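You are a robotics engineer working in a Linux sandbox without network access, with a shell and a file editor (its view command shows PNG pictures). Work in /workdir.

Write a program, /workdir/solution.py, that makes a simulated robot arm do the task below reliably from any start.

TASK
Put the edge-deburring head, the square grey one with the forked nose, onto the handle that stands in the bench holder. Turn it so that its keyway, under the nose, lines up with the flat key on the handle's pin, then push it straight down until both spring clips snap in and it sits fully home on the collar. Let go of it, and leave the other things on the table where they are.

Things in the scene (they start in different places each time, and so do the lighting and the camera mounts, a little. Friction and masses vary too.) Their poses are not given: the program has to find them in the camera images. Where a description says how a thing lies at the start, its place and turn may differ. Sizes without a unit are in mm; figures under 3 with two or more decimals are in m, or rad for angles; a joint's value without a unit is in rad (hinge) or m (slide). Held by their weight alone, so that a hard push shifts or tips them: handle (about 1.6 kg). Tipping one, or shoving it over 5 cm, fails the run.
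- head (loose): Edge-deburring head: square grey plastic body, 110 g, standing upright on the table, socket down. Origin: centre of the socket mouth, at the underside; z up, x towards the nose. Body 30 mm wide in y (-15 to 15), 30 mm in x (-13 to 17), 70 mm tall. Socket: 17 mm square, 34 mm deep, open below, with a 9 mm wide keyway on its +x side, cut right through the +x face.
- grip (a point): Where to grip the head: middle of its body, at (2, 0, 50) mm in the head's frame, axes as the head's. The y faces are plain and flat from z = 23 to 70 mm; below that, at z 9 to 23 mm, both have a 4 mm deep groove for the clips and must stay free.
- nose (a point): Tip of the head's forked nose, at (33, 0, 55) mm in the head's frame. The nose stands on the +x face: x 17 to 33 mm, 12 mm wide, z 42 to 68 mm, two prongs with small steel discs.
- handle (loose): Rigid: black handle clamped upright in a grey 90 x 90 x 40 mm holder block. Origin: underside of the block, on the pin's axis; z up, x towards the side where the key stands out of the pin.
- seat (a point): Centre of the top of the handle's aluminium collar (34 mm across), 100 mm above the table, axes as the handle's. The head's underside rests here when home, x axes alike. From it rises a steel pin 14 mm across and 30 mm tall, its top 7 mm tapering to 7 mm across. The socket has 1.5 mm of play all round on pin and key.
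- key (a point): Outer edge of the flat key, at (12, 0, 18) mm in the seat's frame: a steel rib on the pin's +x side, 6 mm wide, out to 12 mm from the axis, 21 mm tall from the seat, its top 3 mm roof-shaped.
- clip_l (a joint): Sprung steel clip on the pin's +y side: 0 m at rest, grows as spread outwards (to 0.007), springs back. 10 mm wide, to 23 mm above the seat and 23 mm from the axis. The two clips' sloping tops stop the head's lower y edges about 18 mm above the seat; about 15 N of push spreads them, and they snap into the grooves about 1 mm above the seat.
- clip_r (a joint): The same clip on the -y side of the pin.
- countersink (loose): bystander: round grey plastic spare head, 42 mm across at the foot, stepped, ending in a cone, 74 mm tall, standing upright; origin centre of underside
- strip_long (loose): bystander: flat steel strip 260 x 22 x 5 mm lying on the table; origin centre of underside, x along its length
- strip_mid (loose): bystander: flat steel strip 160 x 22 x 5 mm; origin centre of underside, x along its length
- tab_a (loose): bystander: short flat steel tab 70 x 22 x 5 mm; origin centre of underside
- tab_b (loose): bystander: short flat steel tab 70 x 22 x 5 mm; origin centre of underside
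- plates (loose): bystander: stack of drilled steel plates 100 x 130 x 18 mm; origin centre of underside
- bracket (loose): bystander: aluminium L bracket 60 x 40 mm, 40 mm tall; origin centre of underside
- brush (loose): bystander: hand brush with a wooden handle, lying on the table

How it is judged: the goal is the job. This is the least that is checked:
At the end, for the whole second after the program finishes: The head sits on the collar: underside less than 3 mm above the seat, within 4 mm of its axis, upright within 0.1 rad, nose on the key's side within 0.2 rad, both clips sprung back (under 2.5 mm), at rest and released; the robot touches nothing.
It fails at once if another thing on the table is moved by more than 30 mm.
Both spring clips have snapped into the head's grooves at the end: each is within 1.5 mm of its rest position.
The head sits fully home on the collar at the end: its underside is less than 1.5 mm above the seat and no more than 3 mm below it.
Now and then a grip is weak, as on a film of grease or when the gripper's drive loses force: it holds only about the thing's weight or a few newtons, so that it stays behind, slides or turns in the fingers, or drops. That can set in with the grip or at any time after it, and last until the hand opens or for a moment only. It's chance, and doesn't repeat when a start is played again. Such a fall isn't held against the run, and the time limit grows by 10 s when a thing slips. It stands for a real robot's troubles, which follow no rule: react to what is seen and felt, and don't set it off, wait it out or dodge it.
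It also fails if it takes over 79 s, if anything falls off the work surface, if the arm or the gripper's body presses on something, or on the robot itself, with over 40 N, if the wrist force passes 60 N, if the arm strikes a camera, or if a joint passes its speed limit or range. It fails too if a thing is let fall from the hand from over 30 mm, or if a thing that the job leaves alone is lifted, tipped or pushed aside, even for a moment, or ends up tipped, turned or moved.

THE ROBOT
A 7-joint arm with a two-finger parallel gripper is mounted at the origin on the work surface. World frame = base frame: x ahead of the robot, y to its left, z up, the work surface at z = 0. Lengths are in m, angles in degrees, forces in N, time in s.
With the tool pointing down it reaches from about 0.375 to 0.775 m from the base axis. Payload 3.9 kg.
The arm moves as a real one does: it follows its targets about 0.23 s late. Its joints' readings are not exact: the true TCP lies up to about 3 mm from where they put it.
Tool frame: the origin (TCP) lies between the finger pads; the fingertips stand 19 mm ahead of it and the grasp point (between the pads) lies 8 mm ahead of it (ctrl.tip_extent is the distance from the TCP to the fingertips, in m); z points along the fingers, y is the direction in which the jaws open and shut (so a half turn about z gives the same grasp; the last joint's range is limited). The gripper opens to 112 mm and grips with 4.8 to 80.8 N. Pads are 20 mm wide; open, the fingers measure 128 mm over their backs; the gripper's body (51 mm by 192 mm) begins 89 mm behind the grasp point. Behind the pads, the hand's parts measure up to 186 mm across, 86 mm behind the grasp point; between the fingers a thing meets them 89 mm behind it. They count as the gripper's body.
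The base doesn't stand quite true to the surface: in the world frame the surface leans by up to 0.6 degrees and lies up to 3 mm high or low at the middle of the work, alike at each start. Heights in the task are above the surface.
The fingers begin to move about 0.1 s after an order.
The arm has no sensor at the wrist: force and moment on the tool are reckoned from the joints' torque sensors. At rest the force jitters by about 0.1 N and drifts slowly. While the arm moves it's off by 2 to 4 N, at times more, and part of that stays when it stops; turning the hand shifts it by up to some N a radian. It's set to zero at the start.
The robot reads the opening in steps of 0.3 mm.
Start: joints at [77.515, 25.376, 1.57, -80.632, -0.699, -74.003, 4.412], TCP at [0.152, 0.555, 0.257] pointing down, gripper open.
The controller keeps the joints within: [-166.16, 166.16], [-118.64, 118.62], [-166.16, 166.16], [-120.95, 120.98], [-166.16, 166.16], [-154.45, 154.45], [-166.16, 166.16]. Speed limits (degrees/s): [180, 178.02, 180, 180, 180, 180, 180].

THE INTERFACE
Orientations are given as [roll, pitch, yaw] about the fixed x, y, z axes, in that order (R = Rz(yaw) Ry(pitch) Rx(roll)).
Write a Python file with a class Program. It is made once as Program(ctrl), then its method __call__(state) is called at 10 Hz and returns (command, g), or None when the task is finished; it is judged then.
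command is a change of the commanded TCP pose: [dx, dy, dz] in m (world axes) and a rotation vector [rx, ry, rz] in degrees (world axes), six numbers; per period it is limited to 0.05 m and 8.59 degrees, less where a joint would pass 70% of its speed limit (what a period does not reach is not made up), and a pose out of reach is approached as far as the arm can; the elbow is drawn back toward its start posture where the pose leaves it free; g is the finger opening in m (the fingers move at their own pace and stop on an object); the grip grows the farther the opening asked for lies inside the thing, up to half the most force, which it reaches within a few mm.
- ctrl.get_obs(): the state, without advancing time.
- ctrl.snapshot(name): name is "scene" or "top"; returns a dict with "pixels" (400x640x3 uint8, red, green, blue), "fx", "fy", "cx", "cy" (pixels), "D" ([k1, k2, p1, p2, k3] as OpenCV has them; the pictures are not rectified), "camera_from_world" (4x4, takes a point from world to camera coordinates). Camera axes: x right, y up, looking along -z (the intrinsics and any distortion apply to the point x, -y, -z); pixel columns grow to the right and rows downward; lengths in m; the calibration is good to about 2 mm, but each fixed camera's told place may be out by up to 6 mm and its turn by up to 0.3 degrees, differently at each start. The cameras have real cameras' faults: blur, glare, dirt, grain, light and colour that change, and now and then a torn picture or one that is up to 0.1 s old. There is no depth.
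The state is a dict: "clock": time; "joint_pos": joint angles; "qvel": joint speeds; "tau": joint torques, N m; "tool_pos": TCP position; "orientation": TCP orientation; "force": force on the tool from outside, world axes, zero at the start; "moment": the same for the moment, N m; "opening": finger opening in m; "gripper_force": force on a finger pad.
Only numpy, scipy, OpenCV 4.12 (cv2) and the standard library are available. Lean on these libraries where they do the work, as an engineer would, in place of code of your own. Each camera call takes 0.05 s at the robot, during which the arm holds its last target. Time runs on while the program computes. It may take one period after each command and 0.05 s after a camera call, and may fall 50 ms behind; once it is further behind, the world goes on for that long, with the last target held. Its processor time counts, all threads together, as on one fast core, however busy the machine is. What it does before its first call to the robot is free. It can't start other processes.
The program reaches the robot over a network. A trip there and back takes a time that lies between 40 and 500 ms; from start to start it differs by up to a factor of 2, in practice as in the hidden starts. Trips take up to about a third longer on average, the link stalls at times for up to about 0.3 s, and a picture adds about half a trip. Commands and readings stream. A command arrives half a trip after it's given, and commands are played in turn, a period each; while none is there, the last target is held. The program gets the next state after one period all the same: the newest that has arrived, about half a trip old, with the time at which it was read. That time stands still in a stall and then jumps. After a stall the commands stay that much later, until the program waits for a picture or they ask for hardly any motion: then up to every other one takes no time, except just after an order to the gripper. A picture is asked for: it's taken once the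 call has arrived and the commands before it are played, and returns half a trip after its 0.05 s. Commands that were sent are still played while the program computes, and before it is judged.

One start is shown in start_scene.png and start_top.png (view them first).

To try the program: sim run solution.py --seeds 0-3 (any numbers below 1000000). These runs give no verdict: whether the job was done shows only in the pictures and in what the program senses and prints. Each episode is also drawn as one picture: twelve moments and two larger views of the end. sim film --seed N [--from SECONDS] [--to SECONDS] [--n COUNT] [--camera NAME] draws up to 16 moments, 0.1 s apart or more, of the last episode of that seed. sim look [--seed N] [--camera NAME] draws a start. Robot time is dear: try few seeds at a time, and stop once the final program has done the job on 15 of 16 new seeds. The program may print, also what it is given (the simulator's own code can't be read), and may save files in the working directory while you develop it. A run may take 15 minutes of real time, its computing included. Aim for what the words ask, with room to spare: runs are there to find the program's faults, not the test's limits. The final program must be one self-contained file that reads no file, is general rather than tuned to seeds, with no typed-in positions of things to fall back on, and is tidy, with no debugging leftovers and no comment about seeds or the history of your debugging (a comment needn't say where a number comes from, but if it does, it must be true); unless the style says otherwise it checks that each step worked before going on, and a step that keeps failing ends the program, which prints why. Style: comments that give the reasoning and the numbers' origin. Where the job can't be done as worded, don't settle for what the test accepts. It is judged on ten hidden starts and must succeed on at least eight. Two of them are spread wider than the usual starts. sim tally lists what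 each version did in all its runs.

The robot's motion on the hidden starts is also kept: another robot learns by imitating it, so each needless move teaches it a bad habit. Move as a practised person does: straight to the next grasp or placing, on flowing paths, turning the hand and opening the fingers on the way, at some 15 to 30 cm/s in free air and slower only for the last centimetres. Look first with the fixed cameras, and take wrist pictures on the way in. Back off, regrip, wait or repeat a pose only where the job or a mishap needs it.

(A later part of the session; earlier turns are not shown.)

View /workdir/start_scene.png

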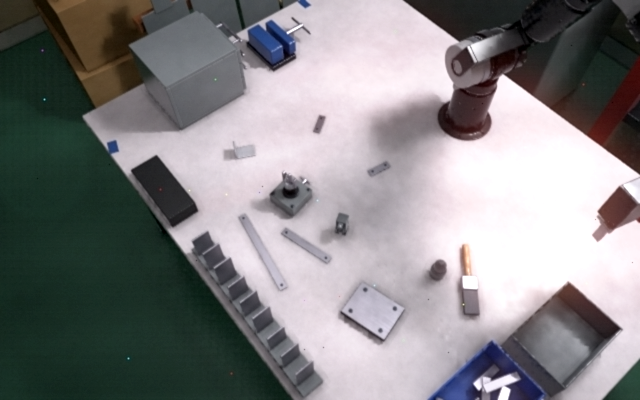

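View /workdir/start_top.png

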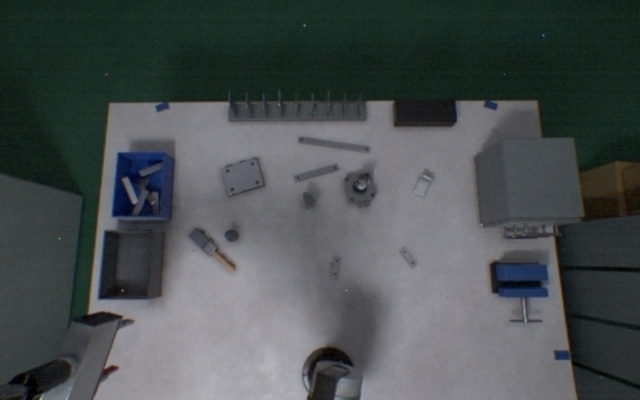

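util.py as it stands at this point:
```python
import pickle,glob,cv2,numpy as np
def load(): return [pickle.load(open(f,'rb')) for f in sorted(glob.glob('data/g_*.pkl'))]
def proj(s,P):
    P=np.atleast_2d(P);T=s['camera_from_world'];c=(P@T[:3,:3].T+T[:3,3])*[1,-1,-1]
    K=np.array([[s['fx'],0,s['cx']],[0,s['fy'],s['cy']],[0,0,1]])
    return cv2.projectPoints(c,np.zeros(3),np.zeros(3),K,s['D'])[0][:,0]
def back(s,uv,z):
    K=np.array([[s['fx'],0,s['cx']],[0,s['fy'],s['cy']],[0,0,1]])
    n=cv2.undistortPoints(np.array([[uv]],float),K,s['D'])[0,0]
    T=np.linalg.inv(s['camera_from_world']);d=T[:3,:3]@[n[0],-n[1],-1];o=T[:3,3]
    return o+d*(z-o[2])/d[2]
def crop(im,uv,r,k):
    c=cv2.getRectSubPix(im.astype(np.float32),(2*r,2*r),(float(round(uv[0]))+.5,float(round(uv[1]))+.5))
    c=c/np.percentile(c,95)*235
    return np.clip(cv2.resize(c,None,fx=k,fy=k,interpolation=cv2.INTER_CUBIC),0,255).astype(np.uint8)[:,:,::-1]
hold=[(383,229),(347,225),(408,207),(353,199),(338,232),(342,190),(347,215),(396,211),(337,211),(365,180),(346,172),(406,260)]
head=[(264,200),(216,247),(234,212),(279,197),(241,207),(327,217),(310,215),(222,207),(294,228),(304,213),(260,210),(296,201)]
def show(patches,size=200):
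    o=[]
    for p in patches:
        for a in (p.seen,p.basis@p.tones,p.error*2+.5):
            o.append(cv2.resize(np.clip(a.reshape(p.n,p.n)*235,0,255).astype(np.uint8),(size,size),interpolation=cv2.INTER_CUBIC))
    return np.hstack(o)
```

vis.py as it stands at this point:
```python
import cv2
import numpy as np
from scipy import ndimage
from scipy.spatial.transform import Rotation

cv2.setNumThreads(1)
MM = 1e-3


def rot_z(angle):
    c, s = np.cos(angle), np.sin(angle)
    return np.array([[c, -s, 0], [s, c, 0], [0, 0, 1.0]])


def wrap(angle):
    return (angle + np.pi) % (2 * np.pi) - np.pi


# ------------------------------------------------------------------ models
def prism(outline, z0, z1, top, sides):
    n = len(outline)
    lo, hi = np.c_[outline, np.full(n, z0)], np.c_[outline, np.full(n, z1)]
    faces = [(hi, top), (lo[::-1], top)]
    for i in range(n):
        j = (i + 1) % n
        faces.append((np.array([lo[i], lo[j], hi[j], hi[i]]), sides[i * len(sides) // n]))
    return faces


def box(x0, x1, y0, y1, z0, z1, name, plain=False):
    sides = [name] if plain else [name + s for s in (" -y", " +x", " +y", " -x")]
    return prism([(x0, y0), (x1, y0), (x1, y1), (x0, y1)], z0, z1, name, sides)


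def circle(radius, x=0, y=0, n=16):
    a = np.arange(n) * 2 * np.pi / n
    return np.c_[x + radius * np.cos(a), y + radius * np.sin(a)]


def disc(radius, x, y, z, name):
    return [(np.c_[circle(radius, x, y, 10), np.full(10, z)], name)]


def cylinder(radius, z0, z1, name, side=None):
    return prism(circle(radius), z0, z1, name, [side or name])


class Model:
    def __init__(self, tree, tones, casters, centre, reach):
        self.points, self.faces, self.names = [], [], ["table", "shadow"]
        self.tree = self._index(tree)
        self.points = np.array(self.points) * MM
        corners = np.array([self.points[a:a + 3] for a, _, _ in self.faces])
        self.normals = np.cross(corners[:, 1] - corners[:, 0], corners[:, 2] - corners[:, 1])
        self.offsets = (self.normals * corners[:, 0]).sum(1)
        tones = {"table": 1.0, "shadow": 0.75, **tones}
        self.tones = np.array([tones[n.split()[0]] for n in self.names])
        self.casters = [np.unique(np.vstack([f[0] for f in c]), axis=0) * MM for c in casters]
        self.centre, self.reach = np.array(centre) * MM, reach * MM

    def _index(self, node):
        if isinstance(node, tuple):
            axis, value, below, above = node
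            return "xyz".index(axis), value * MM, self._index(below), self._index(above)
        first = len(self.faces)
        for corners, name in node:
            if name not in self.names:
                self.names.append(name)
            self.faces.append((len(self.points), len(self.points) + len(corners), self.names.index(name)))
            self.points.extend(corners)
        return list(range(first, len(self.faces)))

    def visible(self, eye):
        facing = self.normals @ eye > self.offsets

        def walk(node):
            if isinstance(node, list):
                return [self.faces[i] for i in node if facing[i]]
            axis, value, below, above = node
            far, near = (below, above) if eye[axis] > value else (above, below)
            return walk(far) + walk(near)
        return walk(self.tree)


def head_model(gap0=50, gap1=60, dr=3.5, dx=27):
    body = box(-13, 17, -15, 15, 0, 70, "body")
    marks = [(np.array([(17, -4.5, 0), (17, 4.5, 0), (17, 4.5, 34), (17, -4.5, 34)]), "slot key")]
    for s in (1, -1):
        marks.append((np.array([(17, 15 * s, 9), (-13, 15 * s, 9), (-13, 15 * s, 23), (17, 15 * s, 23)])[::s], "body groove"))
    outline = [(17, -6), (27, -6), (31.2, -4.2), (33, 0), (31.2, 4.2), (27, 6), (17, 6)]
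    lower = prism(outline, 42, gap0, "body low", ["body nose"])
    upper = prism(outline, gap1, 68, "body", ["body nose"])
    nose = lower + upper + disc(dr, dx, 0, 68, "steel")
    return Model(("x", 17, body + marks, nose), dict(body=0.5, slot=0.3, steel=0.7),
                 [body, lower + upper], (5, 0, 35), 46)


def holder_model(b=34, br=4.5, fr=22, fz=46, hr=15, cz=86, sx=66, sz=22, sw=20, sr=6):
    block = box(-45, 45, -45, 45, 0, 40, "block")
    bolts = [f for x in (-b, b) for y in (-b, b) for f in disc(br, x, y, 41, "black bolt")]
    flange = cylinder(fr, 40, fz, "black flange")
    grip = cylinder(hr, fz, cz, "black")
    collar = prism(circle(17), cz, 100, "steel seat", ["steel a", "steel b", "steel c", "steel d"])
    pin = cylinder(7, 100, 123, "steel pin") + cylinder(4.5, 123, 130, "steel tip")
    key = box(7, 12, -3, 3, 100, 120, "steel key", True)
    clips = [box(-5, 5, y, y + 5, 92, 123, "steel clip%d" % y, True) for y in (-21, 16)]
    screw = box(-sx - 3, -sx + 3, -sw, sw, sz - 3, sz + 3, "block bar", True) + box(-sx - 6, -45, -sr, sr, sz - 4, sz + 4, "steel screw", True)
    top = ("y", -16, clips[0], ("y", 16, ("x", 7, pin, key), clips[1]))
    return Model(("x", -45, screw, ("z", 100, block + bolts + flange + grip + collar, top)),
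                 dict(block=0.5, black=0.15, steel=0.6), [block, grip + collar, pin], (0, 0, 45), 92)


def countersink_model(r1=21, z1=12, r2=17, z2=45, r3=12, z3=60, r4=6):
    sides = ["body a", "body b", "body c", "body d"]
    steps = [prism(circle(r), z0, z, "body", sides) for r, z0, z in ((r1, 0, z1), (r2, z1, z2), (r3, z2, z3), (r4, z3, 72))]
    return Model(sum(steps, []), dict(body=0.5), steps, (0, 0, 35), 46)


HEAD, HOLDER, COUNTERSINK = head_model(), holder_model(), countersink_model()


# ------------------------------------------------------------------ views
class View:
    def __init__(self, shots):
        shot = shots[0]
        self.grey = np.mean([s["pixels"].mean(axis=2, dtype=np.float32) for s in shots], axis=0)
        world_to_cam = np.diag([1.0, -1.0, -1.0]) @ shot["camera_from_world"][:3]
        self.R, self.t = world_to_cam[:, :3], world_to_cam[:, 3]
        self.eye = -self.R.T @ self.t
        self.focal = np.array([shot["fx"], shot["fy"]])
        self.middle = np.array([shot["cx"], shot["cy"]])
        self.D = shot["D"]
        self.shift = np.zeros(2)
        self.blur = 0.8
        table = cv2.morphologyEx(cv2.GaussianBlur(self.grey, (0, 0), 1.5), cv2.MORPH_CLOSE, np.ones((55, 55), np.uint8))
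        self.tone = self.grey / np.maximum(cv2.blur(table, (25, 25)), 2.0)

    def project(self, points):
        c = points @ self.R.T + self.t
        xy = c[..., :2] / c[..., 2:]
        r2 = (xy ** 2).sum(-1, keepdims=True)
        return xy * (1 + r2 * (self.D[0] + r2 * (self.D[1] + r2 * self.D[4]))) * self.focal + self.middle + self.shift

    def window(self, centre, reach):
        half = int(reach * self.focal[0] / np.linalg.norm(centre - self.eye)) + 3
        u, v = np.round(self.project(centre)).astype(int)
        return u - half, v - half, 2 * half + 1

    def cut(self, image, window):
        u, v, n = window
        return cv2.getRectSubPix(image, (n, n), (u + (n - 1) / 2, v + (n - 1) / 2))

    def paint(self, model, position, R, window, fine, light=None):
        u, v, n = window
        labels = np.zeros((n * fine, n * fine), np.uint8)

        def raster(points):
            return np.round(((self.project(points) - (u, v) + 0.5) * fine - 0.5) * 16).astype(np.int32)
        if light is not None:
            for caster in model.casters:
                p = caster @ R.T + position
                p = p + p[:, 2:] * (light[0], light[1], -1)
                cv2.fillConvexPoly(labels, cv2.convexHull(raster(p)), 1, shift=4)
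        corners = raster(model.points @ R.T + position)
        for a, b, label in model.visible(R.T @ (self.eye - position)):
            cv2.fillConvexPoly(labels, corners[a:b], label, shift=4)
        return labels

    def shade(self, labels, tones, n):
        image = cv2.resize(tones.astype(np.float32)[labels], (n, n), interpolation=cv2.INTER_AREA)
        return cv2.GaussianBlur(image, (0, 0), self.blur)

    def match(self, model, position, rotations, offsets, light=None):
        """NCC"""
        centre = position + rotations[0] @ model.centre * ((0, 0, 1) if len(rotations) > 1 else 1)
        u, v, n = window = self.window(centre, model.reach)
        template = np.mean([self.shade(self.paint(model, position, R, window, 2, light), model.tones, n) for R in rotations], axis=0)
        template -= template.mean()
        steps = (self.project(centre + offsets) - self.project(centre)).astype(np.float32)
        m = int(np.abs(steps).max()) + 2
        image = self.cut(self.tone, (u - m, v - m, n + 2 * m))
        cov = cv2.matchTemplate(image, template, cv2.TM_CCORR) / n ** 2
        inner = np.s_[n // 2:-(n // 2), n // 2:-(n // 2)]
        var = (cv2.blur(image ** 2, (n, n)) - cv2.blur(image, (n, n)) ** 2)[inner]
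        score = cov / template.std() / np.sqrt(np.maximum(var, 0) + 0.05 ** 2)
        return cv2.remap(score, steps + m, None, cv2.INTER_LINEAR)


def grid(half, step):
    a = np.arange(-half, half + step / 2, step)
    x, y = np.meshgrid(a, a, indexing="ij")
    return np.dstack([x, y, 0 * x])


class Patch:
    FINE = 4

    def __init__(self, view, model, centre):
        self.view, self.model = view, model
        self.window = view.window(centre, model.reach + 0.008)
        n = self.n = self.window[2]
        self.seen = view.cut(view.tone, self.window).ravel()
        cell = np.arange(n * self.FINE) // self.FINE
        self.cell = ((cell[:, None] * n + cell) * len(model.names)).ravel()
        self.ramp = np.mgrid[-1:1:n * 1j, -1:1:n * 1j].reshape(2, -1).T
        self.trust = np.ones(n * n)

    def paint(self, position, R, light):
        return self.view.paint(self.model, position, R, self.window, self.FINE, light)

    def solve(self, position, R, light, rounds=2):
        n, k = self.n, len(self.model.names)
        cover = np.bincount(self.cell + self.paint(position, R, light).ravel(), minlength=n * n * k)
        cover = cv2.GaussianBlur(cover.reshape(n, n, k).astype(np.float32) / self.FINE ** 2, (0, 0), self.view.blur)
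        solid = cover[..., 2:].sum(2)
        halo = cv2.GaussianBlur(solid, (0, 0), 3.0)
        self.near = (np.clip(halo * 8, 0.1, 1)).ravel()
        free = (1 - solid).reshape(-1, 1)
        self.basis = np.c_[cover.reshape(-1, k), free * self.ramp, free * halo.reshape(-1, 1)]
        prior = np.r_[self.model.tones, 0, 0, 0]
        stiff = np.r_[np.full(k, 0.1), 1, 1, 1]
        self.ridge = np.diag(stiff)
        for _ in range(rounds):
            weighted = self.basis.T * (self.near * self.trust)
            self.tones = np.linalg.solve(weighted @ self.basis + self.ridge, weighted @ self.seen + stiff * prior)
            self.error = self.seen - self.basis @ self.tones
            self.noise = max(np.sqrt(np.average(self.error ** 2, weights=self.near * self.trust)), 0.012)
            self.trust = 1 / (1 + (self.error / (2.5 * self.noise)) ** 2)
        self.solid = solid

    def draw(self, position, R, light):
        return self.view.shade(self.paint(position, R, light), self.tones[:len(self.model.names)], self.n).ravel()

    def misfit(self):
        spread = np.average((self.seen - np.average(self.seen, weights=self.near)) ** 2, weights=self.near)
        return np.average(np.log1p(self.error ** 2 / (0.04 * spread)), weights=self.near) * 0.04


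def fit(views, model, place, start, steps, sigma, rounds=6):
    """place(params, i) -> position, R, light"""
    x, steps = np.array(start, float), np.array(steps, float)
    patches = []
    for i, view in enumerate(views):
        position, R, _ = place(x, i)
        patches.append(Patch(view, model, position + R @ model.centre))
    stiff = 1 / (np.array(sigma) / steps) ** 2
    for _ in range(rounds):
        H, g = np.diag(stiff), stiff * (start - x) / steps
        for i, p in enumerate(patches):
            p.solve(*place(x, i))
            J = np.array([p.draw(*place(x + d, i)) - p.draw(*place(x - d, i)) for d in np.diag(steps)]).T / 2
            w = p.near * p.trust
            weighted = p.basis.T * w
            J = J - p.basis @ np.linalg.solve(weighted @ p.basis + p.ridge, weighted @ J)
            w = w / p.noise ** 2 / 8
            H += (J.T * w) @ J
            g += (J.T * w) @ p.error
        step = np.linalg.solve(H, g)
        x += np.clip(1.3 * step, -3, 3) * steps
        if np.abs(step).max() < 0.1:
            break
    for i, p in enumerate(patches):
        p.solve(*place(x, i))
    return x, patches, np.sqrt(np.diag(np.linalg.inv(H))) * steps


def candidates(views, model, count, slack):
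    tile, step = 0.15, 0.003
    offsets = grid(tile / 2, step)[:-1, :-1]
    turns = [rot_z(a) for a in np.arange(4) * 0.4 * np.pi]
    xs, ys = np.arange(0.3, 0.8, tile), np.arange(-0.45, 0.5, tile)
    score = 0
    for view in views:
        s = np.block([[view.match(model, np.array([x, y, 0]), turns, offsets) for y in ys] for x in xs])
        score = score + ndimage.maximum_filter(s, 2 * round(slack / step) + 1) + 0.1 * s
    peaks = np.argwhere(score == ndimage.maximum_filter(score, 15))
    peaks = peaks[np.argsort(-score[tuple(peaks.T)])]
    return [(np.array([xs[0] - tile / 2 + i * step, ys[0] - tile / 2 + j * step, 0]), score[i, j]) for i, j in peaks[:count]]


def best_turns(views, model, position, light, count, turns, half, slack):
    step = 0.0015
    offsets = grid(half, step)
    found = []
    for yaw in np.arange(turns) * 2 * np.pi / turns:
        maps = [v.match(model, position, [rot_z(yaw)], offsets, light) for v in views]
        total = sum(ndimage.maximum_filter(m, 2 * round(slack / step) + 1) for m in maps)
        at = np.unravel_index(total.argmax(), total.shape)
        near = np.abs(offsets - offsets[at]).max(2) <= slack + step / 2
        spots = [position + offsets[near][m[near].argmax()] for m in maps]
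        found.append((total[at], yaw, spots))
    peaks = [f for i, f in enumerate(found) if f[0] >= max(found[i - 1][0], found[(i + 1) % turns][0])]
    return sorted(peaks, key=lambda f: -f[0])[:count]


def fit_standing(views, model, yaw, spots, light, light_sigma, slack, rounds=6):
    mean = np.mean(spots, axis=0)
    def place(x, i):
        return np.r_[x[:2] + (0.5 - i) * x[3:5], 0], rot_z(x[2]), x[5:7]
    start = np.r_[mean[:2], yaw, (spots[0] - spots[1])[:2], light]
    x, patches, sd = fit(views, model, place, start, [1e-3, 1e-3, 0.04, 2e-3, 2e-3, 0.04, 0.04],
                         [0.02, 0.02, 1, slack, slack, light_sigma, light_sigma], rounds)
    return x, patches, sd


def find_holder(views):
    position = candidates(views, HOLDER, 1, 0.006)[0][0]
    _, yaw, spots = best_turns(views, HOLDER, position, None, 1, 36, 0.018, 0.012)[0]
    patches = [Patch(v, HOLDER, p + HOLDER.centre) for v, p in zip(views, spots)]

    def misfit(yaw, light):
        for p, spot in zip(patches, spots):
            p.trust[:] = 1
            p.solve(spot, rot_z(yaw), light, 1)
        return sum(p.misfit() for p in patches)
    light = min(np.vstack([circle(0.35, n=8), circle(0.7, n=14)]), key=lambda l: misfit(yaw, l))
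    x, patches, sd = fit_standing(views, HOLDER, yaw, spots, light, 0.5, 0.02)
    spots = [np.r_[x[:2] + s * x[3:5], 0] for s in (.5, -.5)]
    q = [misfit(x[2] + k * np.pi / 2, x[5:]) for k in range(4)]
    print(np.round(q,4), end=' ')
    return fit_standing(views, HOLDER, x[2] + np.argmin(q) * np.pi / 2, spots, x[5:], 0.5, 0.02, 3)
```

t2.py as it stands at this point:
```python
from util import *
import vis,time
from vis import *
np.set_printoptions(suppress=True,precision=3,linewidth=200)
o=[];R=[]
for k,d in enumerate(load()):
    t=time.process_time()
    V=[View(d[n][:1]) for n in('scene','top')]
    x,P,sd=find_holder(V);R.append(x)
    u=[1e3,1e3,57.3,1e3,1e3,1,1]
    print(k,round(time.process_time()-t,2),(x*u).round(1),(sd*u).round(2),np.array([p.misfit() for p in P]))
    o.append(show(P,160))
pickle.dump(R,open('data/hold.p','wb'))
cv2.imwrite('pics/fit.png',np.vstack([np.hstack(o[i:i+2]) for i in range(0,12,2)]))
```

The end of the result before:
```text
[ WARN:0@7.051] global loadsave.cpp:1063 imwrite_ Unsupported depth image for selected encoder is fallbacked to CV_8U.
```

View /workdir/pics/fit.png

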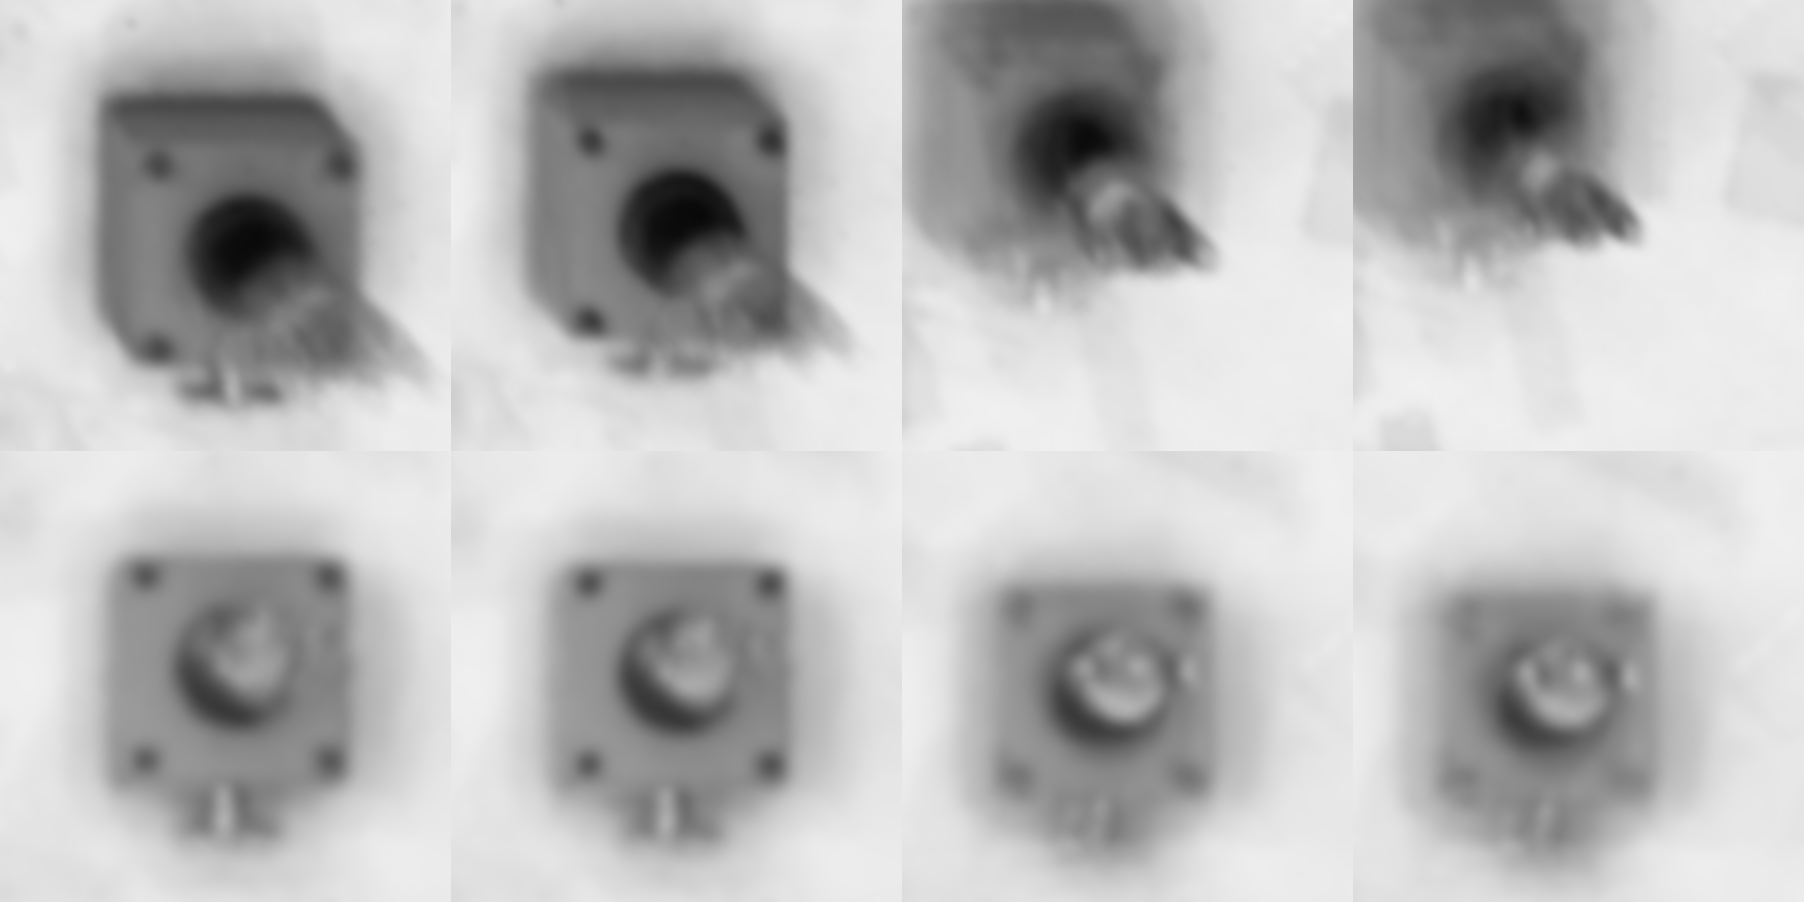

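```bash
cd /workdir; python3 - <<'E'
s=open('vis.py').read()
a=s.index('def holder_model');b=s.index('def countersink_model')
s=s[:a]+'''def holder_model(b=36, br=4.5, bz=41, fr=24, fz=44, hr=16, cz=86, sx=65, sz=22, sw=21, sr=6, bw=2.5, se=70, hl=2, c0=17, c1=21, cb=92, blk=45):
    block = box(-blk, blk, -blk, blk, 0, 40, "block")
    bolts = [f for x in (-b, b) for y in (-b, b) for f in disc(br, x, y, bz, "black bolt")]
    flange = cylinder(fr, 40, fz, "black flange", "black rim")
    grip = cylinder(hr, fz, cz, "black")
    collar = prism(circle(17), cz, 100, "steel seat", ["steel %d" % i for i in range(8)])
    pin = cylinder(7, 100, 123, "steel taper", "steel pin") + cylinder(4.5, 123, 129, "steel tip", "steel taper")
    key = box(7, 12, -3, 3, 100, 120, "steel key", True)
    clips = [box(-5, 5, y, y + c1 - c0, cb, 123, "steel clip%d" % y, True) for y in (-c1, c0)]
    screw = box(-sx - bw, -sx + bw, -sw, sw, sz - bw, sz + bw, "steel bar", True)
    for i, (y0, y1) in enumerate(((-sr, -hl), (hl, sr), (-hl, hl))):
        screw += box(-se, -45, y0, y1, sz - 2, sz + 2 + i, "steel screw%d" % i, True)
    top = ("y", -16, clips[0], ("y", 16, ("x", 7, pin, key), clips[1]))
    return Model(("x", -45, screw, ("z", 100, block + bolts + flange + grip + collar, top)),
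                 dict(block=0.5, black=0.15, steel=0.6), [block, grip + collar, pin], (0, 0, 45), 92)


'''+s[b:]
open('vis.py','w').write(s)
E
cat > t4.py <<'E'
from util import *
from vis import *
import inspect
D=load();R=pickle.load(open('data/hold.p','rb'))
VV=[[View(d[n]) for n in('scene','top')] for d in D]
par={k:p.default for k,p in inspect.signature(holder_model).parameters.items()};par.update(b0=6,b1=6)
def mk(par):
    for V in VV: V[0].blur=par['b0']/10;V[1].blur=par['b1']/10
    return holder_model(**{k:v for k,v in par.items() if k not in('b0','b1')})
def cost(par):
    M=mk(par);c=0
    for V,x in zip(VV,R):
        for i,v in enumerate(V):
            pos=np.r_[x[:2]+(.5-i)*x[3:5],0];p=Patch(v,M,pos+M.centre);p.solve(pos,rot_z(x[2]),x[5:],2);c+=p.misfit()
    return c/24
for it in range(3):
    M=mk(par)
    for k,(V,x) in enumerate(zip(VV,R)):
        R[k]=fit_standing(V,M,x[2],[np.r_[x[:2]+s*x[3:5],0] for s in(.5,-.5)],x[5:],.5,.02)[0]
    c=cost(par)
    for k in par:
        for s in (1,-1):
            s*= 2 if k in('cz','cb','sw','se','sz','fz') else .5
            while True:
                q=dict(par);q[k]+=s;c2=cost(q)
                if c2<c-1e-6 and q[k]>.6: c,par=c2,q
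                else: break
    print(c,par,flush=True)
E
export OPENBLAS_NUM_THREADS=1; time python3 t4.py
```

```text
0.023599036692014536 {'b': 36, 'br': 5.5, 'bz': 43.5, 'fr': 26.0, 'fz': 46, 'hr': 17.5, 'cz': 80, 'sx': 64.0, 'sz': 22, 'sw': 21, 'sr': 11.5, 'bw': 3.5, 'se': 62, 'hl': 2.5, 'c0': 13.0, 'c1': 20.5, 'cb': 86, 'blk': 43.5, 'b0': 9.0, 'b1': 10.0}
0.022371509731037808 {'b': 36, 'br': 4.5, 'bz': 45.0, 'fr': 25.5, 'fz': 48, 'hr': 18.0, 'cz': 80, 'sx': 63.5, 'sz': 24, 'sw': 21, 'sr': 16.5, 'bw': 3.0, 'se': 62, 'hl': 2.0, 'c0': 13.0, 'c1': 20.0, 'cb': 84, 'blk': 43.5, 'b0': 9.5, 'b1': 10.0}
0.022170928827467545 {'b': 36, 'br': 4.5, 'bz': 45.5, 'fr': 25.0, 'fz': 50, 'hr': 18.0, 'cz': 80, 'sx': 63.5, 'sz': 24, 'sw': 19, 'sr': 17.5, 'bw': 2.5, 'se': 62, 'hl': 1.5, 'c0': 14.5, 'c1': 20.0, 'cb': 82, 'blk': 43.5, 'b0': 9.5, 'b1': 10.0}

real	0m39.342s
user	0m39.100s
sys	0m0.224s
```

```bash
cd /workdir; sed -i 's/self.tone = self.grey \/ np.maximum(cv2.blur(table, (25, 25)), 2.0)/self.tone = (self.grey \/ np.maximum(cv2.blur(table, (25, 25)), 2.0)) ** GAMMA/; s/^MM = 1e-3/MM = 1e-3\nimport os\nGAMMA = float(os.environ.get("G",1))/; s/self.tones = np.array(\[tones\[n.split()\[0\]\] for n in self.names\])/& ** GAMMA/' vis.py; export OPENBLAS_NUM_THREADS=1; for g in 1.5 2.2; do G=$g python3 t4.py | tail -1 & done; wait
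```

```text
0.021926145513883968 {'b': 36, 'br': 4.0, 'bz': 45.0, 'fr': 26.0, 'fz': 46, 'hr': 19.0, 'cz': 82, 'sx': 63.0, 'sz': 24, 'sw': 19, 'sr': 18.0, 'bw': 3.0, 'se': 62, 'hl': 1.5, 'c0': 14.5, 'c1': 19.5, 'cb': 84, 'blk': 43.5, 'b0': 10.0, 'b1': 10.5}
0.021770040964595987 {'b': 36, 'br': 4.5, 'bz': 45.5, 'fr': 26.5, 'fz': 46, 'hr': 21.5, 'cz': 84, 'sx': 63.5, 'sz': 24, 'sw': 19, 'sr': 18.5, 'bw': 3.0, 'se': 62, 'hl': 1.5, 'c0': 14.0, 'c1': 20.5, 'cb': 88, 'blk': 44.0, 'b0': 10.5, 'b1': 11.5}
```

```bash
cd /workdir; sed -i 's/^def holder_model.*/def holder_model(b=36, br=4.5, bz=45, fr=25, fz=48, hr=17.5, cz=81, sx=63.5, sz=23, sw=20, sr=7, bw=2.5, se=66, hl=2, c0=15, c1=20, cb=84, blk=44):/; s/self.blur = 0.8/self.blur = 0.9/' vis.py
cat >> vis.py <<'E'


def find_head(views, holder, light, log=False):
    trials = []
    for position, _ in candidates(views, HEAD, 7, 0.003):
        if np.linalg.norm(position[:2] - holder[:2]) < 0.05: continue
        for score, yaw, spots in best_turns(views, HEAD, position, light, 3, 24, 0.012, 0.003):
            trials.append((score, yaw, spots))
    trials.sort(key=lambda t: -t[0])
    out = []
    for score, yaw, spots in trials[:9]:
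        x, P, sd = fit_standing(views, HEAD, yaw, spots, light, 0.1, 0.003, 4)
        xc, Pc, _ = fit_standing(views, COUNTERSINK, yaw, spots, light, 0.1, 0.003, 3)
        out.append((sum(p.misfit() for p in P), sum(p.misfit() for p in Pc), score, x, P, sd, Pc, xc))
    return sorted(out, key=lambda o: o[0])
E
cat > t5.py <<'E'
from util import *
import vis,time
from vis import *
np.set_printoptions(suppress=True,precision=3,linewidth=200)
o=[];R=[];oc=[]
u=[1e3,1e3,57.3,1e3,1e3,1,1]
for k,d in enumerate(load()):
    V=[View(d[n][:1]) for n in('scene','top')]
    x,P,sd=find_holder(V);print((x*u).round(1))
    for i,v in enumerate(V): v.shift=v.project(np.r_[x[:2]+(.5-i)*x[3:5],.04])-v.project(np.r_[x[:2],.04])
    t=time.process_time()
    out=find_head(V,x,x[5:]);h=back(d['top'][0],head[k],.04)
    print(k,round(time.process_time()-t,2))
    for r in out[:6]: print('   ',np.array(r[:3]),round(np.linalg.norm(r[3][:2]-h[:2])*1e3),(r[3]*u).round(1))
    r=[r for r in out if np.linalg.norm(r[3][:2]-h[:2])<.02][0]
    c=min(out,key=lambda r:r[1])
    o.append(np.hstack([show(r[4],150),show(c[6],150)]));R.append(([v.shift for v in V],r[3],c[7]))
pickle.dump(R,open('data/head.p','wb'))
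cv2.imwrite('pics/fit.png',np.vstack(o))
E
export OPENBLAS_NUM_THREADS=1; python3 t5.py
```

View /workdir/pics/fit.png

```text
[0.053 0.068 0.062 0.068] [ 484.4 -201.3    9.4  -12.6   -0.2    0.3   -0.9]
0 1.31
    [0.04  0.062 1.645] 9 [589.5 199.3 280.2  -0.5   0.8   0.4  -0.7]
    [0.055 0.038 1.727] 119 [515.5 106.2 328.2   4.6   2.7   0.4  -0.7]
    [0.057 0.039 1.715] 116 [519.6 107.1 258.2   4.1   3.4   0.3  -0.7]
    [0.057 0.04  1.718] 120 [518.8 101.7  90.    4.5   4.8   0.3  -0.7]
    [0.058 0.072 1.605] 4 [592.3 192.3 113.7   3.6  -2.3   0.5  -0.7]
    [0.064 0.078 1.609] 3 [594.5 191.8 138.5   5.   -3.1   0.5  -0.7]
[0.042 0.056 0.052 0.056] [505.3 -67.4  11.9  -4.5  11.   -0.2  -0.9]
1 1.18
    [0.044 0.038 1.816] 284 [478.6  88.   79.7   6.6   7.6  -0.3  -0.8]
    [0.044 0.032 1.833] 278 [479.9  94.3 263.6   6.5   5.5  -0.2  -0.7]
    [0.048 0.032 1.785] 280 [481.6  92.2 173.4   6.3   4.6  -0.2  -0.8]
    [0.05  0.08  1.631] 4 [467.5 371.3  92.3   0.3  -0.6  -0.3  -0.8]
    [0.061 0.082 1.58 ] 6 [467.8 376.2 266.4   0.1   0.3  -0.3  -0.8]
    [0.071 0.085 1.554] 7 [464.5 374.3 332.1   1.4   3.9  -0.3  -0.9]
[0.041 0.052 0.047 0.051] [ 561.7 -264.3   30.8    4.     5.3   -0.6   -0.9]
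2 1.46
    [0.042 0.08  1.68 ] 4 [525.9 325.9 141.3  -2.1  -1.   -0.6  -0.6]
    [0.058 0.05  1.763] 246 [450.6  89.7  81.2   5.6   6.2  -0.7  -0.7]
    [0.058 0.041 1.764] 243 [451.5  92.5 197.9   5.3   4.3  -0.6  -0.6]
    [0.061 0.051 1.767] 245 [447.5  91.4  15.2   5.6   4.1  -0.7  -0.7]
    [0.07  0.072 1.431] 437 [413.5 -98.4  33.    7.    2.6  -0.7  -0.7]
    [0.07  0.091 1.622] 10 [513.5 329.8  10.9   3.3   6.3  -0.6  -0.7]
[0.063 0.068 0.051 0.066] [609.8 -86.2 371.8   2.4   1.5   0.9   0.1]
3 1.34
    [0.045 0.034 1.802] 89 [512.7 120.7  21.5   8.3   6.7   0.8   0.2]
    [0.047 0.043 1.806] 83 [518.3 122.8 201.6   7.2   6.6   0.8   0.2]
    [0.059 0.037 1.789] 89 [512.8 121.5 336.8   7.4   5.8   0.9   0.2]
    [0.067 0.113 1.493] 9 [591.9 157.4 106.1   0.1   3.2   1.    0.3]
    [0.071 0.106 1.32 ] 518 [ 642.9 -349.1   11.8   -8.9   -6.9    0.8   -0.1]
    [0.076 0.113 1.256] 517 [ 646.7 -347.2  286.3   -7.9   -5.4    0.9   -0.2]
[0.048 0.053 0.051 0.053] [482.9 -35.2  44.   11.6  -3.3   0.6  -0.6]
4 2.38
    [0.045 0.082 1.576] 10 [580.6 284.5  81.2  -0.8  -1.4   0.8  -0.4]
    [0.054 0.038 1.789] 216 [465.7 106.2 345.2   8.1   4.2   0.5  -0.4]
    [0.056 0.042 1.763] 213 [471.5 106.1 181.7   5.1   4.5   0.5  -0.4]
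    [0.061 0.039 1.775] 217 [467.6 103.6  76.    6.4   4.2   0.5  -0.5]
    [0.065 0.089 1.52 ] 6 [581.3 291.7 273.7   1.4  -4.    0.7  -0.4]
    [0.068 0.085 1.513] 4 [578.1 288.9 352.9   1.7  -4.2   0.7  -0.3]
[0.089 0.091 0.081 0.089] [635.1 -67.8 382.    8.9   3.9   0.9  -0.1]
5 2.24
    [0.038 0.072 1.685] 9 [527.6 -20.5  33.4   0.5  -1.5   1.   -0.1]
    [0.043 0.069 1.659] 6 [531.2 -17.8 214.9   1.   -1.1   1.   -0.1]
    [0.051 0.073 1.67 ] 6 [532.  -17.2 235.    2.1  -0.7   1.1  -0.1]
    [0.06  0.059 1.706] 278 [527.6 256.4 194.8  10.4   9.1   0.9  -0.1]
    [0.061 0.057 1.713] 280 [521.8 257.8 315.2   9.5   9.1   1.   -0.1]
    [0.063 0.056 1.69 ] 275 [524.8 253.   92.2  10.   10.7   1.   -0. ]
[0.054 0.067 0.064 0.068] [525.9 -74.7  19.4   3.4  -4.1   0.2  -0.9]
6 2.17
    [0.036 0.073 1.748] 4 [537.3  47.3 119.7  -1.5  -0.4   0.3  -0.9]
    [0.05  0.073 1.713] 2 [536.   47.6 100.3  -1.5   4.2   0.3  -0.8]
    [0.055 0.076 1.702] 8 [534.6  54.2 279.7  -1.2   1.3   0.3  -0.9]
    [0.063 0.046 1.663] 296 [481.6 337.7 311.4   3.6   8.6   0.3  -0.8]
    [0.072 0.056 1.633] 289 [483.6 331.1  85.9   4.6   9.3   0.2  -0.8]
    [0.073 0.065 1.601] 290 [485.6 332.8 138.1   3.9   8.    0.2  -0.8]
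[0.04  0.048 0.042 0.048] [ 588.9 -225.5   17.3   -3.6    5.9   -0.9   -0.4]
7 2.3
    [0.034 0.066 1.674] 9 [521.  363.7 310.3   1.8   1.6  -0.9  -0. ]
    [0.04  0.034 1.838] 271 [455.5  95.4 173.8   7.    5.9  -0.8  -0.2]
    [0.04  0.035 1.822] 273 [449.4  95.7 356.6   7.8   6.3  -0.8  -0.2]
    [0.048 0.035 1.824] 274 [452.8  93.   89.6   7.2   6.3  -0.9  -0.3]
    [0.057 0.084 1.621] 739 [ 620.1 -375.9   88.8    9.9   -1.9   -0.8   -0.3]
    [0.058 0.072 1.625] 8 [523.2 364.5 275.5   2.3   7.5  -1.   -0. ]
[0.072 0.072 0.065 0.073] [558.7 -60.8 398.4  11.7   6.2   0.6   0.6]
8 2.12
    [0.048 0.033 1.779] 160 [455.1 237.9  70.7   3.9   5.2   0.5   0.7]
    [0.048 0.039 1.776] 165 [458.1 243.1 238.4   5.1   3.6   0.4   0.7]
    [0.049 0.079 1.754] 8 [483.3  80.6 327.3   2.1   2.3   0.6   0.7]
    [0.05  0.034 1.768] 162 [453.3 239.    2.7   4.1   4.    0.4   0.7]
    [0.066 0.082 1.705] 12 [484.9  72.1  79.2   1.3   0.9   0.6   0.7]
    [0.068 0.082 1.698] 4 [488.   80.6 246.3   5.    3.9   0.6   0.6]
[0.055 0.053 0.055 0.047] [ 662.8 -141.7  397.5   -5.2    6.5    0.4   -0.9]
9 2.01
    [0.033 0.063 1.741] 13 [553.6  80.6 230.2  -1.4  -1.7   0.3  -0.7]
    [0.043 0.063 1.714] 14 [550.2  80.4 318.9  -0.4  -1.9   0.3  -0.9]
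    [0.052 0.071 1.716] 9 [551.2  74.6  61.    0.5  -1.2   0.3  -0.9]
    [0.056 0.037 1.724] 230 [470.  281.7 312.2   1.8   5.7   0.4  -0.8]
    [0.061 0.045 1.71 ] 223 [472.9 274.5  93.3   4.1   5.7   0.3  -1. ]
    [0.062 0.047 1.693] 224 [475.9 277.6 163.4   5.2   6.8   0.4  -0.9]
[0.05  0.066 0.063 0.067] [671.9 -77.8  13.9   4.6   9.1   0.6  -0.6]
10 2.15
    [0.036 0.075 1.721] 11 [529.8 216.4 244.7   0.6  -1.2   0.6  -0.4]
    [0.06  0.047 1.727] 127 [456.8 100.1 330.4   6.    1.4   0.5  -0.5]
    [0.061 0.072 1.68 ] 6 [528.8 210.9  75.8   1.2   0.1   0.7  -0.7]
    [0.064 0.045 1.693] 124 [461.5 100.  200.    4.8   1.4   0.5  -0.5]
    [0.064 0.07  1.649] 7 [526.5 212.1  22.8   2.1  -1.5   0.5  -0.5]
    [0.064 0.045 1.716] 128 [460.5  96.7 110.    4.7   1.7   0.4  -0.5]
[0.053 0.057 0.045 0.056] [ 404.4 -278.5  370.3    3.4   -3.2    0.7    0.1]
11 2.11
    [0.04  0.033 1.669] 186 [501.1 279.9  47.3  11.3   9.1   0.5   0.4]
    [0.042 0.074 1.614] 7 [570.9 108.1  31.4   1.4   0.3   0.7   0.4]
    [0.044 0.039 1.681] 189 [505.1 284.5 229.9  10.7   7.8   0.6   0.4]
    [0.044 0.04  1.667] 186 [505.9 281.9 194.7   8.9   9.    0.5   0.4]
    [0.051 0.08  1.63 ] 2 [576.  111.5 212.4   0.   -0.7   0.7   0.4]
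    [0.057 0.076 1.557] 3 [574.8 107.8 115.6   0.1   1.5   0.9   0.4]
```

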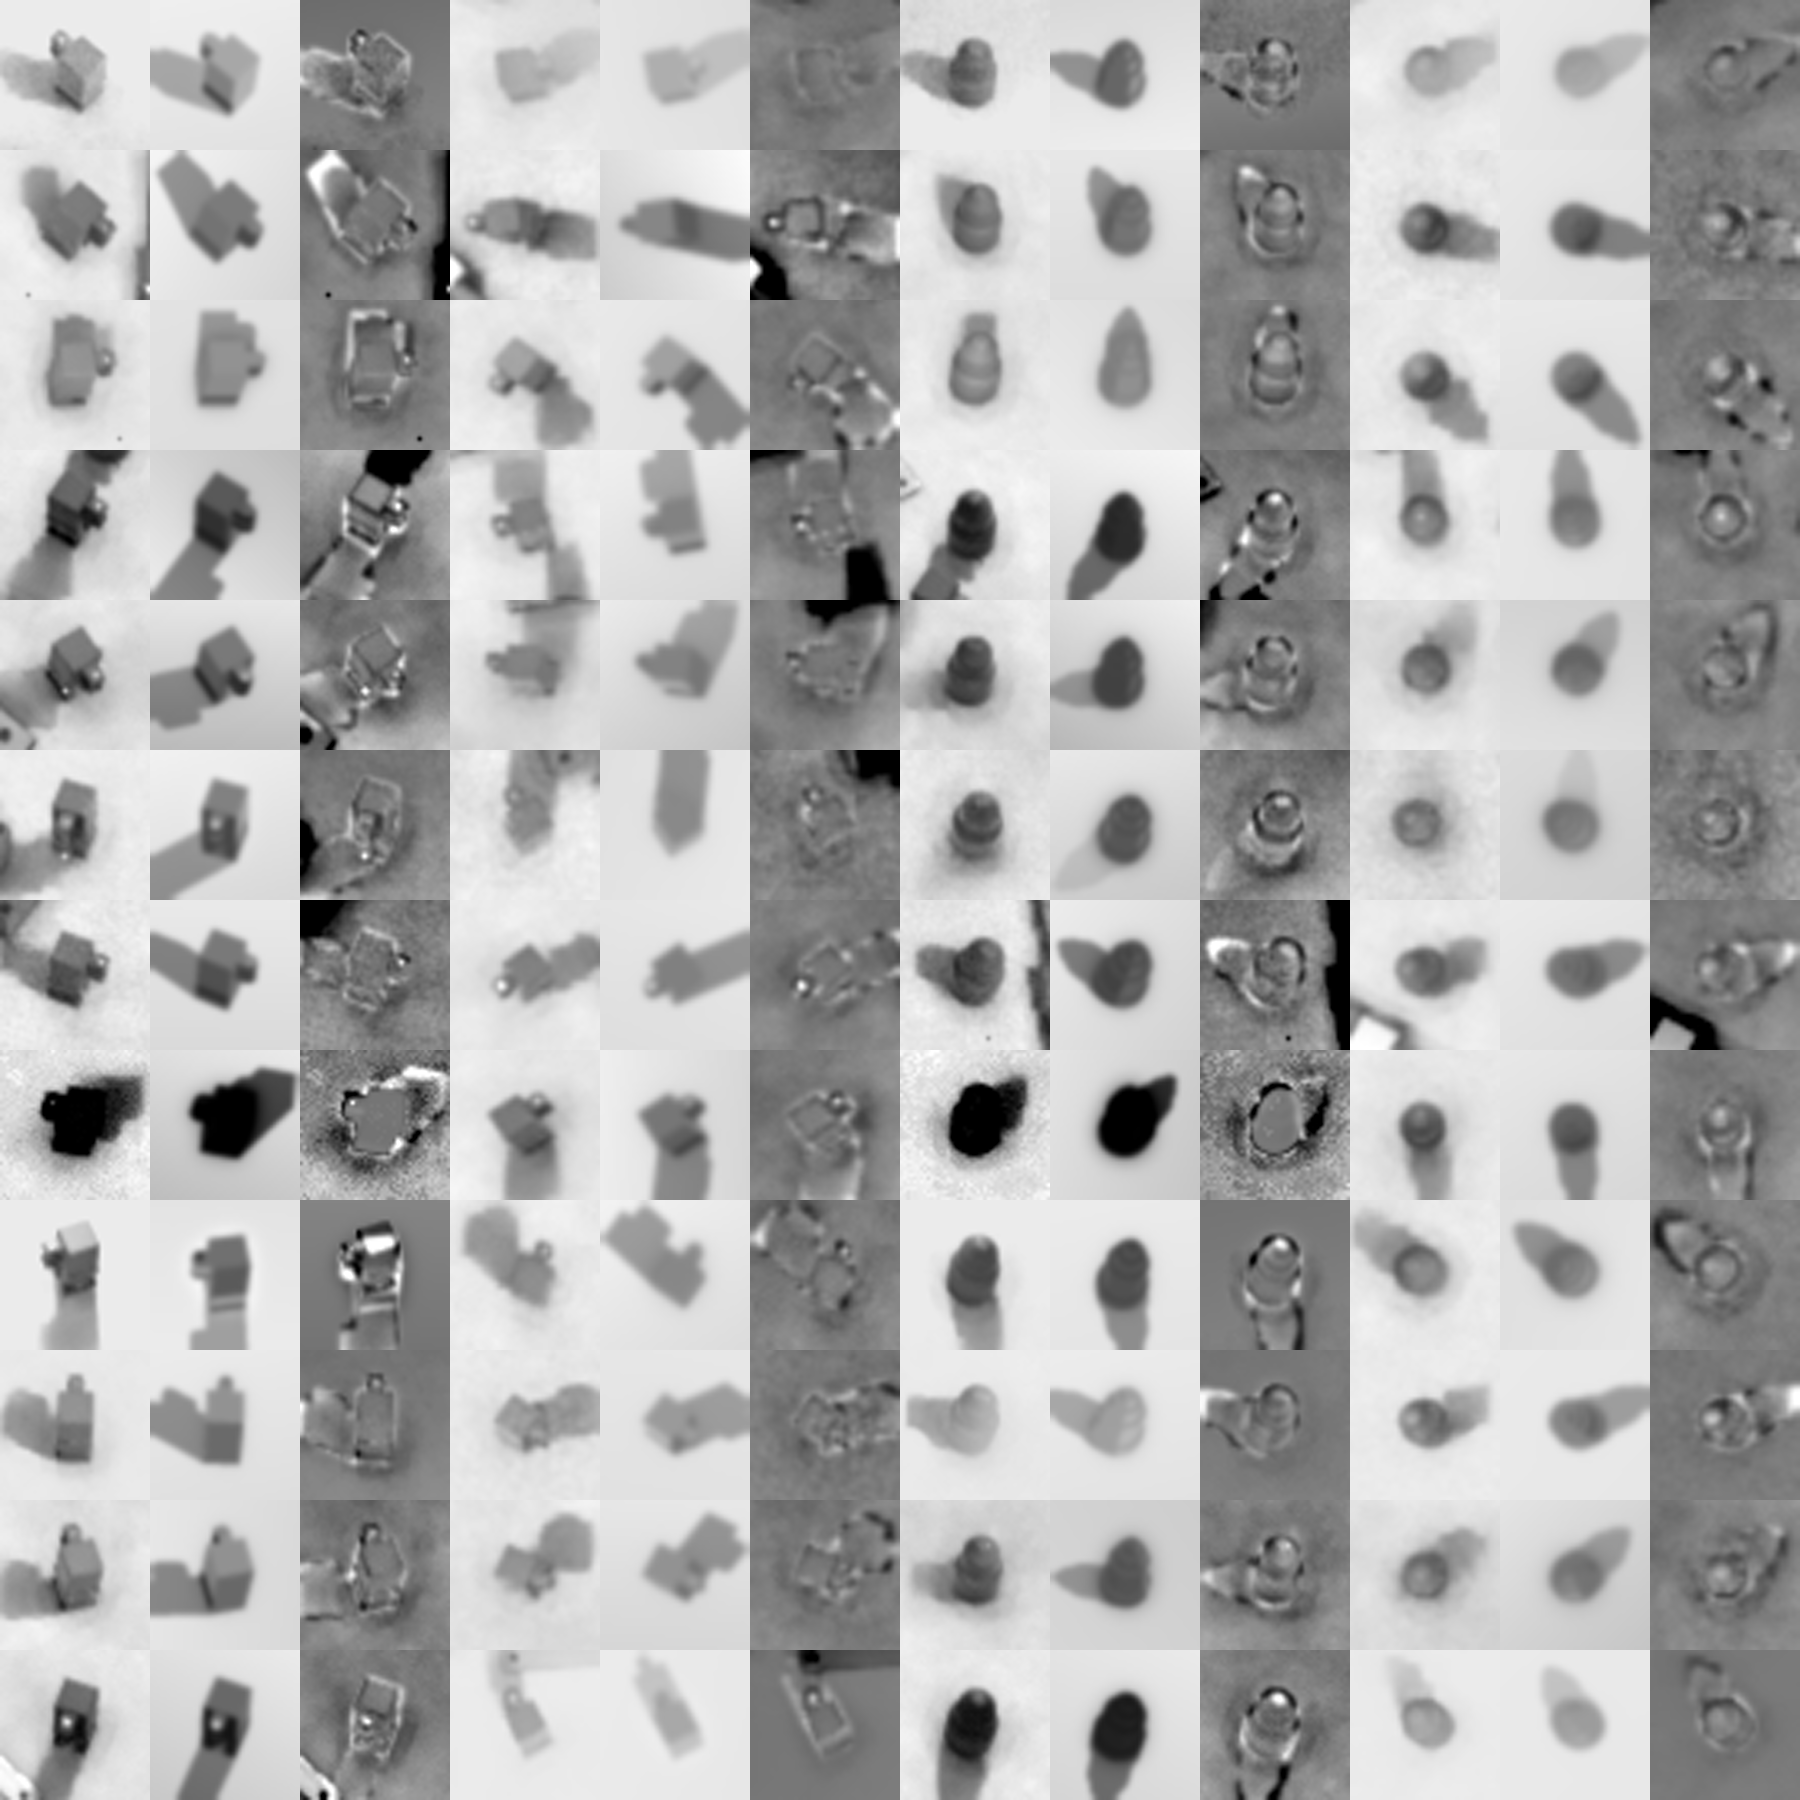

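```bash
cd /workdir; cat > exp_tail.py <<'E'

import pickle, time
def smooth(t):
    t = np.clip(t, 0, 1)
    return t ** 3 * (10 - 15 * t + 6 * t * t)
class Program:
    def __init__(s, ctrl):
        s.c = ctrl; s.gen = s.run(); s.log = []; s.shots = []; s.g = .112; s.tag=''
    def __call__(s, st):
        s.st = st
        r = next(s.gen, None)
        s.log.append((st, s.cmd.copy(), s.tag))
        if r is None:
            pickle.dump((s.log, s.shots, s.info), open('data/e_%d.pkl' % (time.time() * 1000), 'wb'))
        return r
    def snap(s, n):
        p = s.c.snapshot(n); s.shots.append((n, p, s.c.get_obs())); return p
    def send(s, p):
        d = p - s.cmd; s.cmd = p.copy()
        return np.r_[d[:3], 0, 0, np.degrees(d[3])], s.g
    def glide(s, parts):
        p0 = s.cmd.copy(); T = max(a + b for _, a, b in parts)
        for k in range(1, int(np.ceil(T * 10)) + 1):
            yield s.send(p0 + sum(np.array(d) * smooth((k / 10 - a) / b) for d, a, b in parts))
    def wait(s, n):
        for _ in range(n): yield s.send(s.cmd)
    def run(s):
        s.cmd = np.r_[s.st['tool_pos'], np.radians(s.st['orientation'][2])]
        V = [View([s.snap(n)]) for n in ('scene', 'top')]
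        x, P, sd = find_holder(V)
        for i, v in enumerate(V): v.shift = v.project(np.r_[x[:2] + (.5 - i) * x[3:5], .04]) - v.project(np.r_[x[:2], .04])
        h = [r for r in find_head(V, x, x[5:]) if r[0] < r[1]][0][3]
        s.info = (x, h); print(x, h)
        best = None
        for f in (0, np.pi):
            a = np.arctan2(h[1], h[0]); b = np.arctan2(x[1], x[0])
            y0 = a + wrap(h[2] + f - a); y1 = b + wrap(x[2] + f - b)
            c = abs(y0 - s.cmd[3]) + abs(y1 - y0) + 100 * (max(abs(y0 - a), abs(y1 - b)) > 2.75)
            if best is None or c < best[0]: best = c, y0, y1
        _, y0, y1 = best
        d = np.r_[h[:2] + rot_z(h[2])[:2, 0] * .002, .062, y0] - s.cmd
        s.g = .064; T = max(2.2, abs(d[3]) * 1.4)
        yield from s.glide([(d * [1, 1, 0, 1], 0, T), (d * [0, 0, 1, 0], T - 1.1, 1.8)])
        yield from s.wait(6); s.snap('scene'); s.snap('top')
        s.g = .02; s.tag='close'
        yield from s.wait(15); s.snap('scene')
        s.tag='press'
        for k in range(5):
            yield s.send(s.cmd - [0, 0, .0005, 0]); yield from s.wait(9)
            if s.st['force'][2] > 25: break
        s.tag='carry'
        d = np.r_[x[:2] + rot_z(x[2])[:2, 0] * .002, .062 + .142, y1] - s.cmd
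        T = max(1.8, abs(d[3]) * 1.4)
        yield from s.glide([(d * [1, 1, 0, 1], .5, T), (d * [0, 0, 1, 0], 0, 1.1)])
        s.tag='hover'
        yield from s.wait(10); s.snap('scene'); s.snap('scene'); s.snap('top')
        s.tag='air'
        for k in range(30): yield s.send(s.cmd + [0, 0, .0008, 0])
        yield from s.wait(10); s.snap('scene')
        for k in range(30): yield s.send(s.cmd - [0, 0, .0008, 0])
        yield from s.wait(10)
        for a in (0,1):
          for sg in (1,-1):
            for k in range(8): yield s.send(s.cmd + sg*np.eye(4)[a]*.0003)
            yield from s.wait(8)
E
cat vis.py exp_tail.py > exp.py; sim run exp.py --seeds 0-2
```

```text
seed 0: ran (39.54 s, 1.97 s of it while the program computed)
  peaks (forces smoothed over 0.04 s; joint_speed as a share of its limit): {'wrist_N': 19.55, 'joint_speed': 0.6}
  printed:
    [0.053  0.0675 0.062  0.068 ] [ 4.84385147e-01 -2.01251716e-01  1.64947833e-01 -1.25257949e-02
     -2.07769358e-04  2.85985883e-01 -8.89693681e-01] [ 5.89494939e-01  1.99351565e-01  4.88740547e+00 -4.91314259e-04
      8.97971618e-04  4.29009765e-01 -6.81053604e-01]
seed 1: ran (35.82 s, 2.06 s of it while the program computed)
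  peaks (forces smoothed over 0.04 s; joint_speed as a share of its limit): {'wrist_N': 18.05, 'joint_speed': 0.27}
  printed:
    [0.0475 0.0532 0.0507 0.0529] [ 0.48289998 -0.03519581  0.76786388  0.0115665  -0.00326904  0.55724354
     -0.5532651 ] [ 5.80618519e-01  2.84510727e-01  1.41426938e+00 -7.38686944e-04
     -1.43391090e-03  7.66309968e-01 -3.76389774e-01]
seed 2: ran (32.42 s, 2.01 s of it while the program computed)
  peaks (forces smoothed over 0.04 s; joint_speed as a share of its limit): {'wrist_N': 36.24, 'joint_speed': 0.26}
  printed:
    [0.0422 0.0568 0.0513 0.0559] [ 0.50523776 -0.06743482  0.2076746  -0.00446866  0.01087841 -0.24105312
     -0.93552268] [ 4.67380497e-01  3.71164322e-01  1.61015004e+00  5.26149225e-04
     -1.14600244e-04 -2.67570933e-01 -8.17141512e-01]
seed 0 drawn, picture: /workdir/pics/film_15_0.png
seed 1 drawn, picture: /workdir/pics/film_15_1.png
seed 2 drawn, picture: /workdir/pics/film_15_2.png
3 run
```

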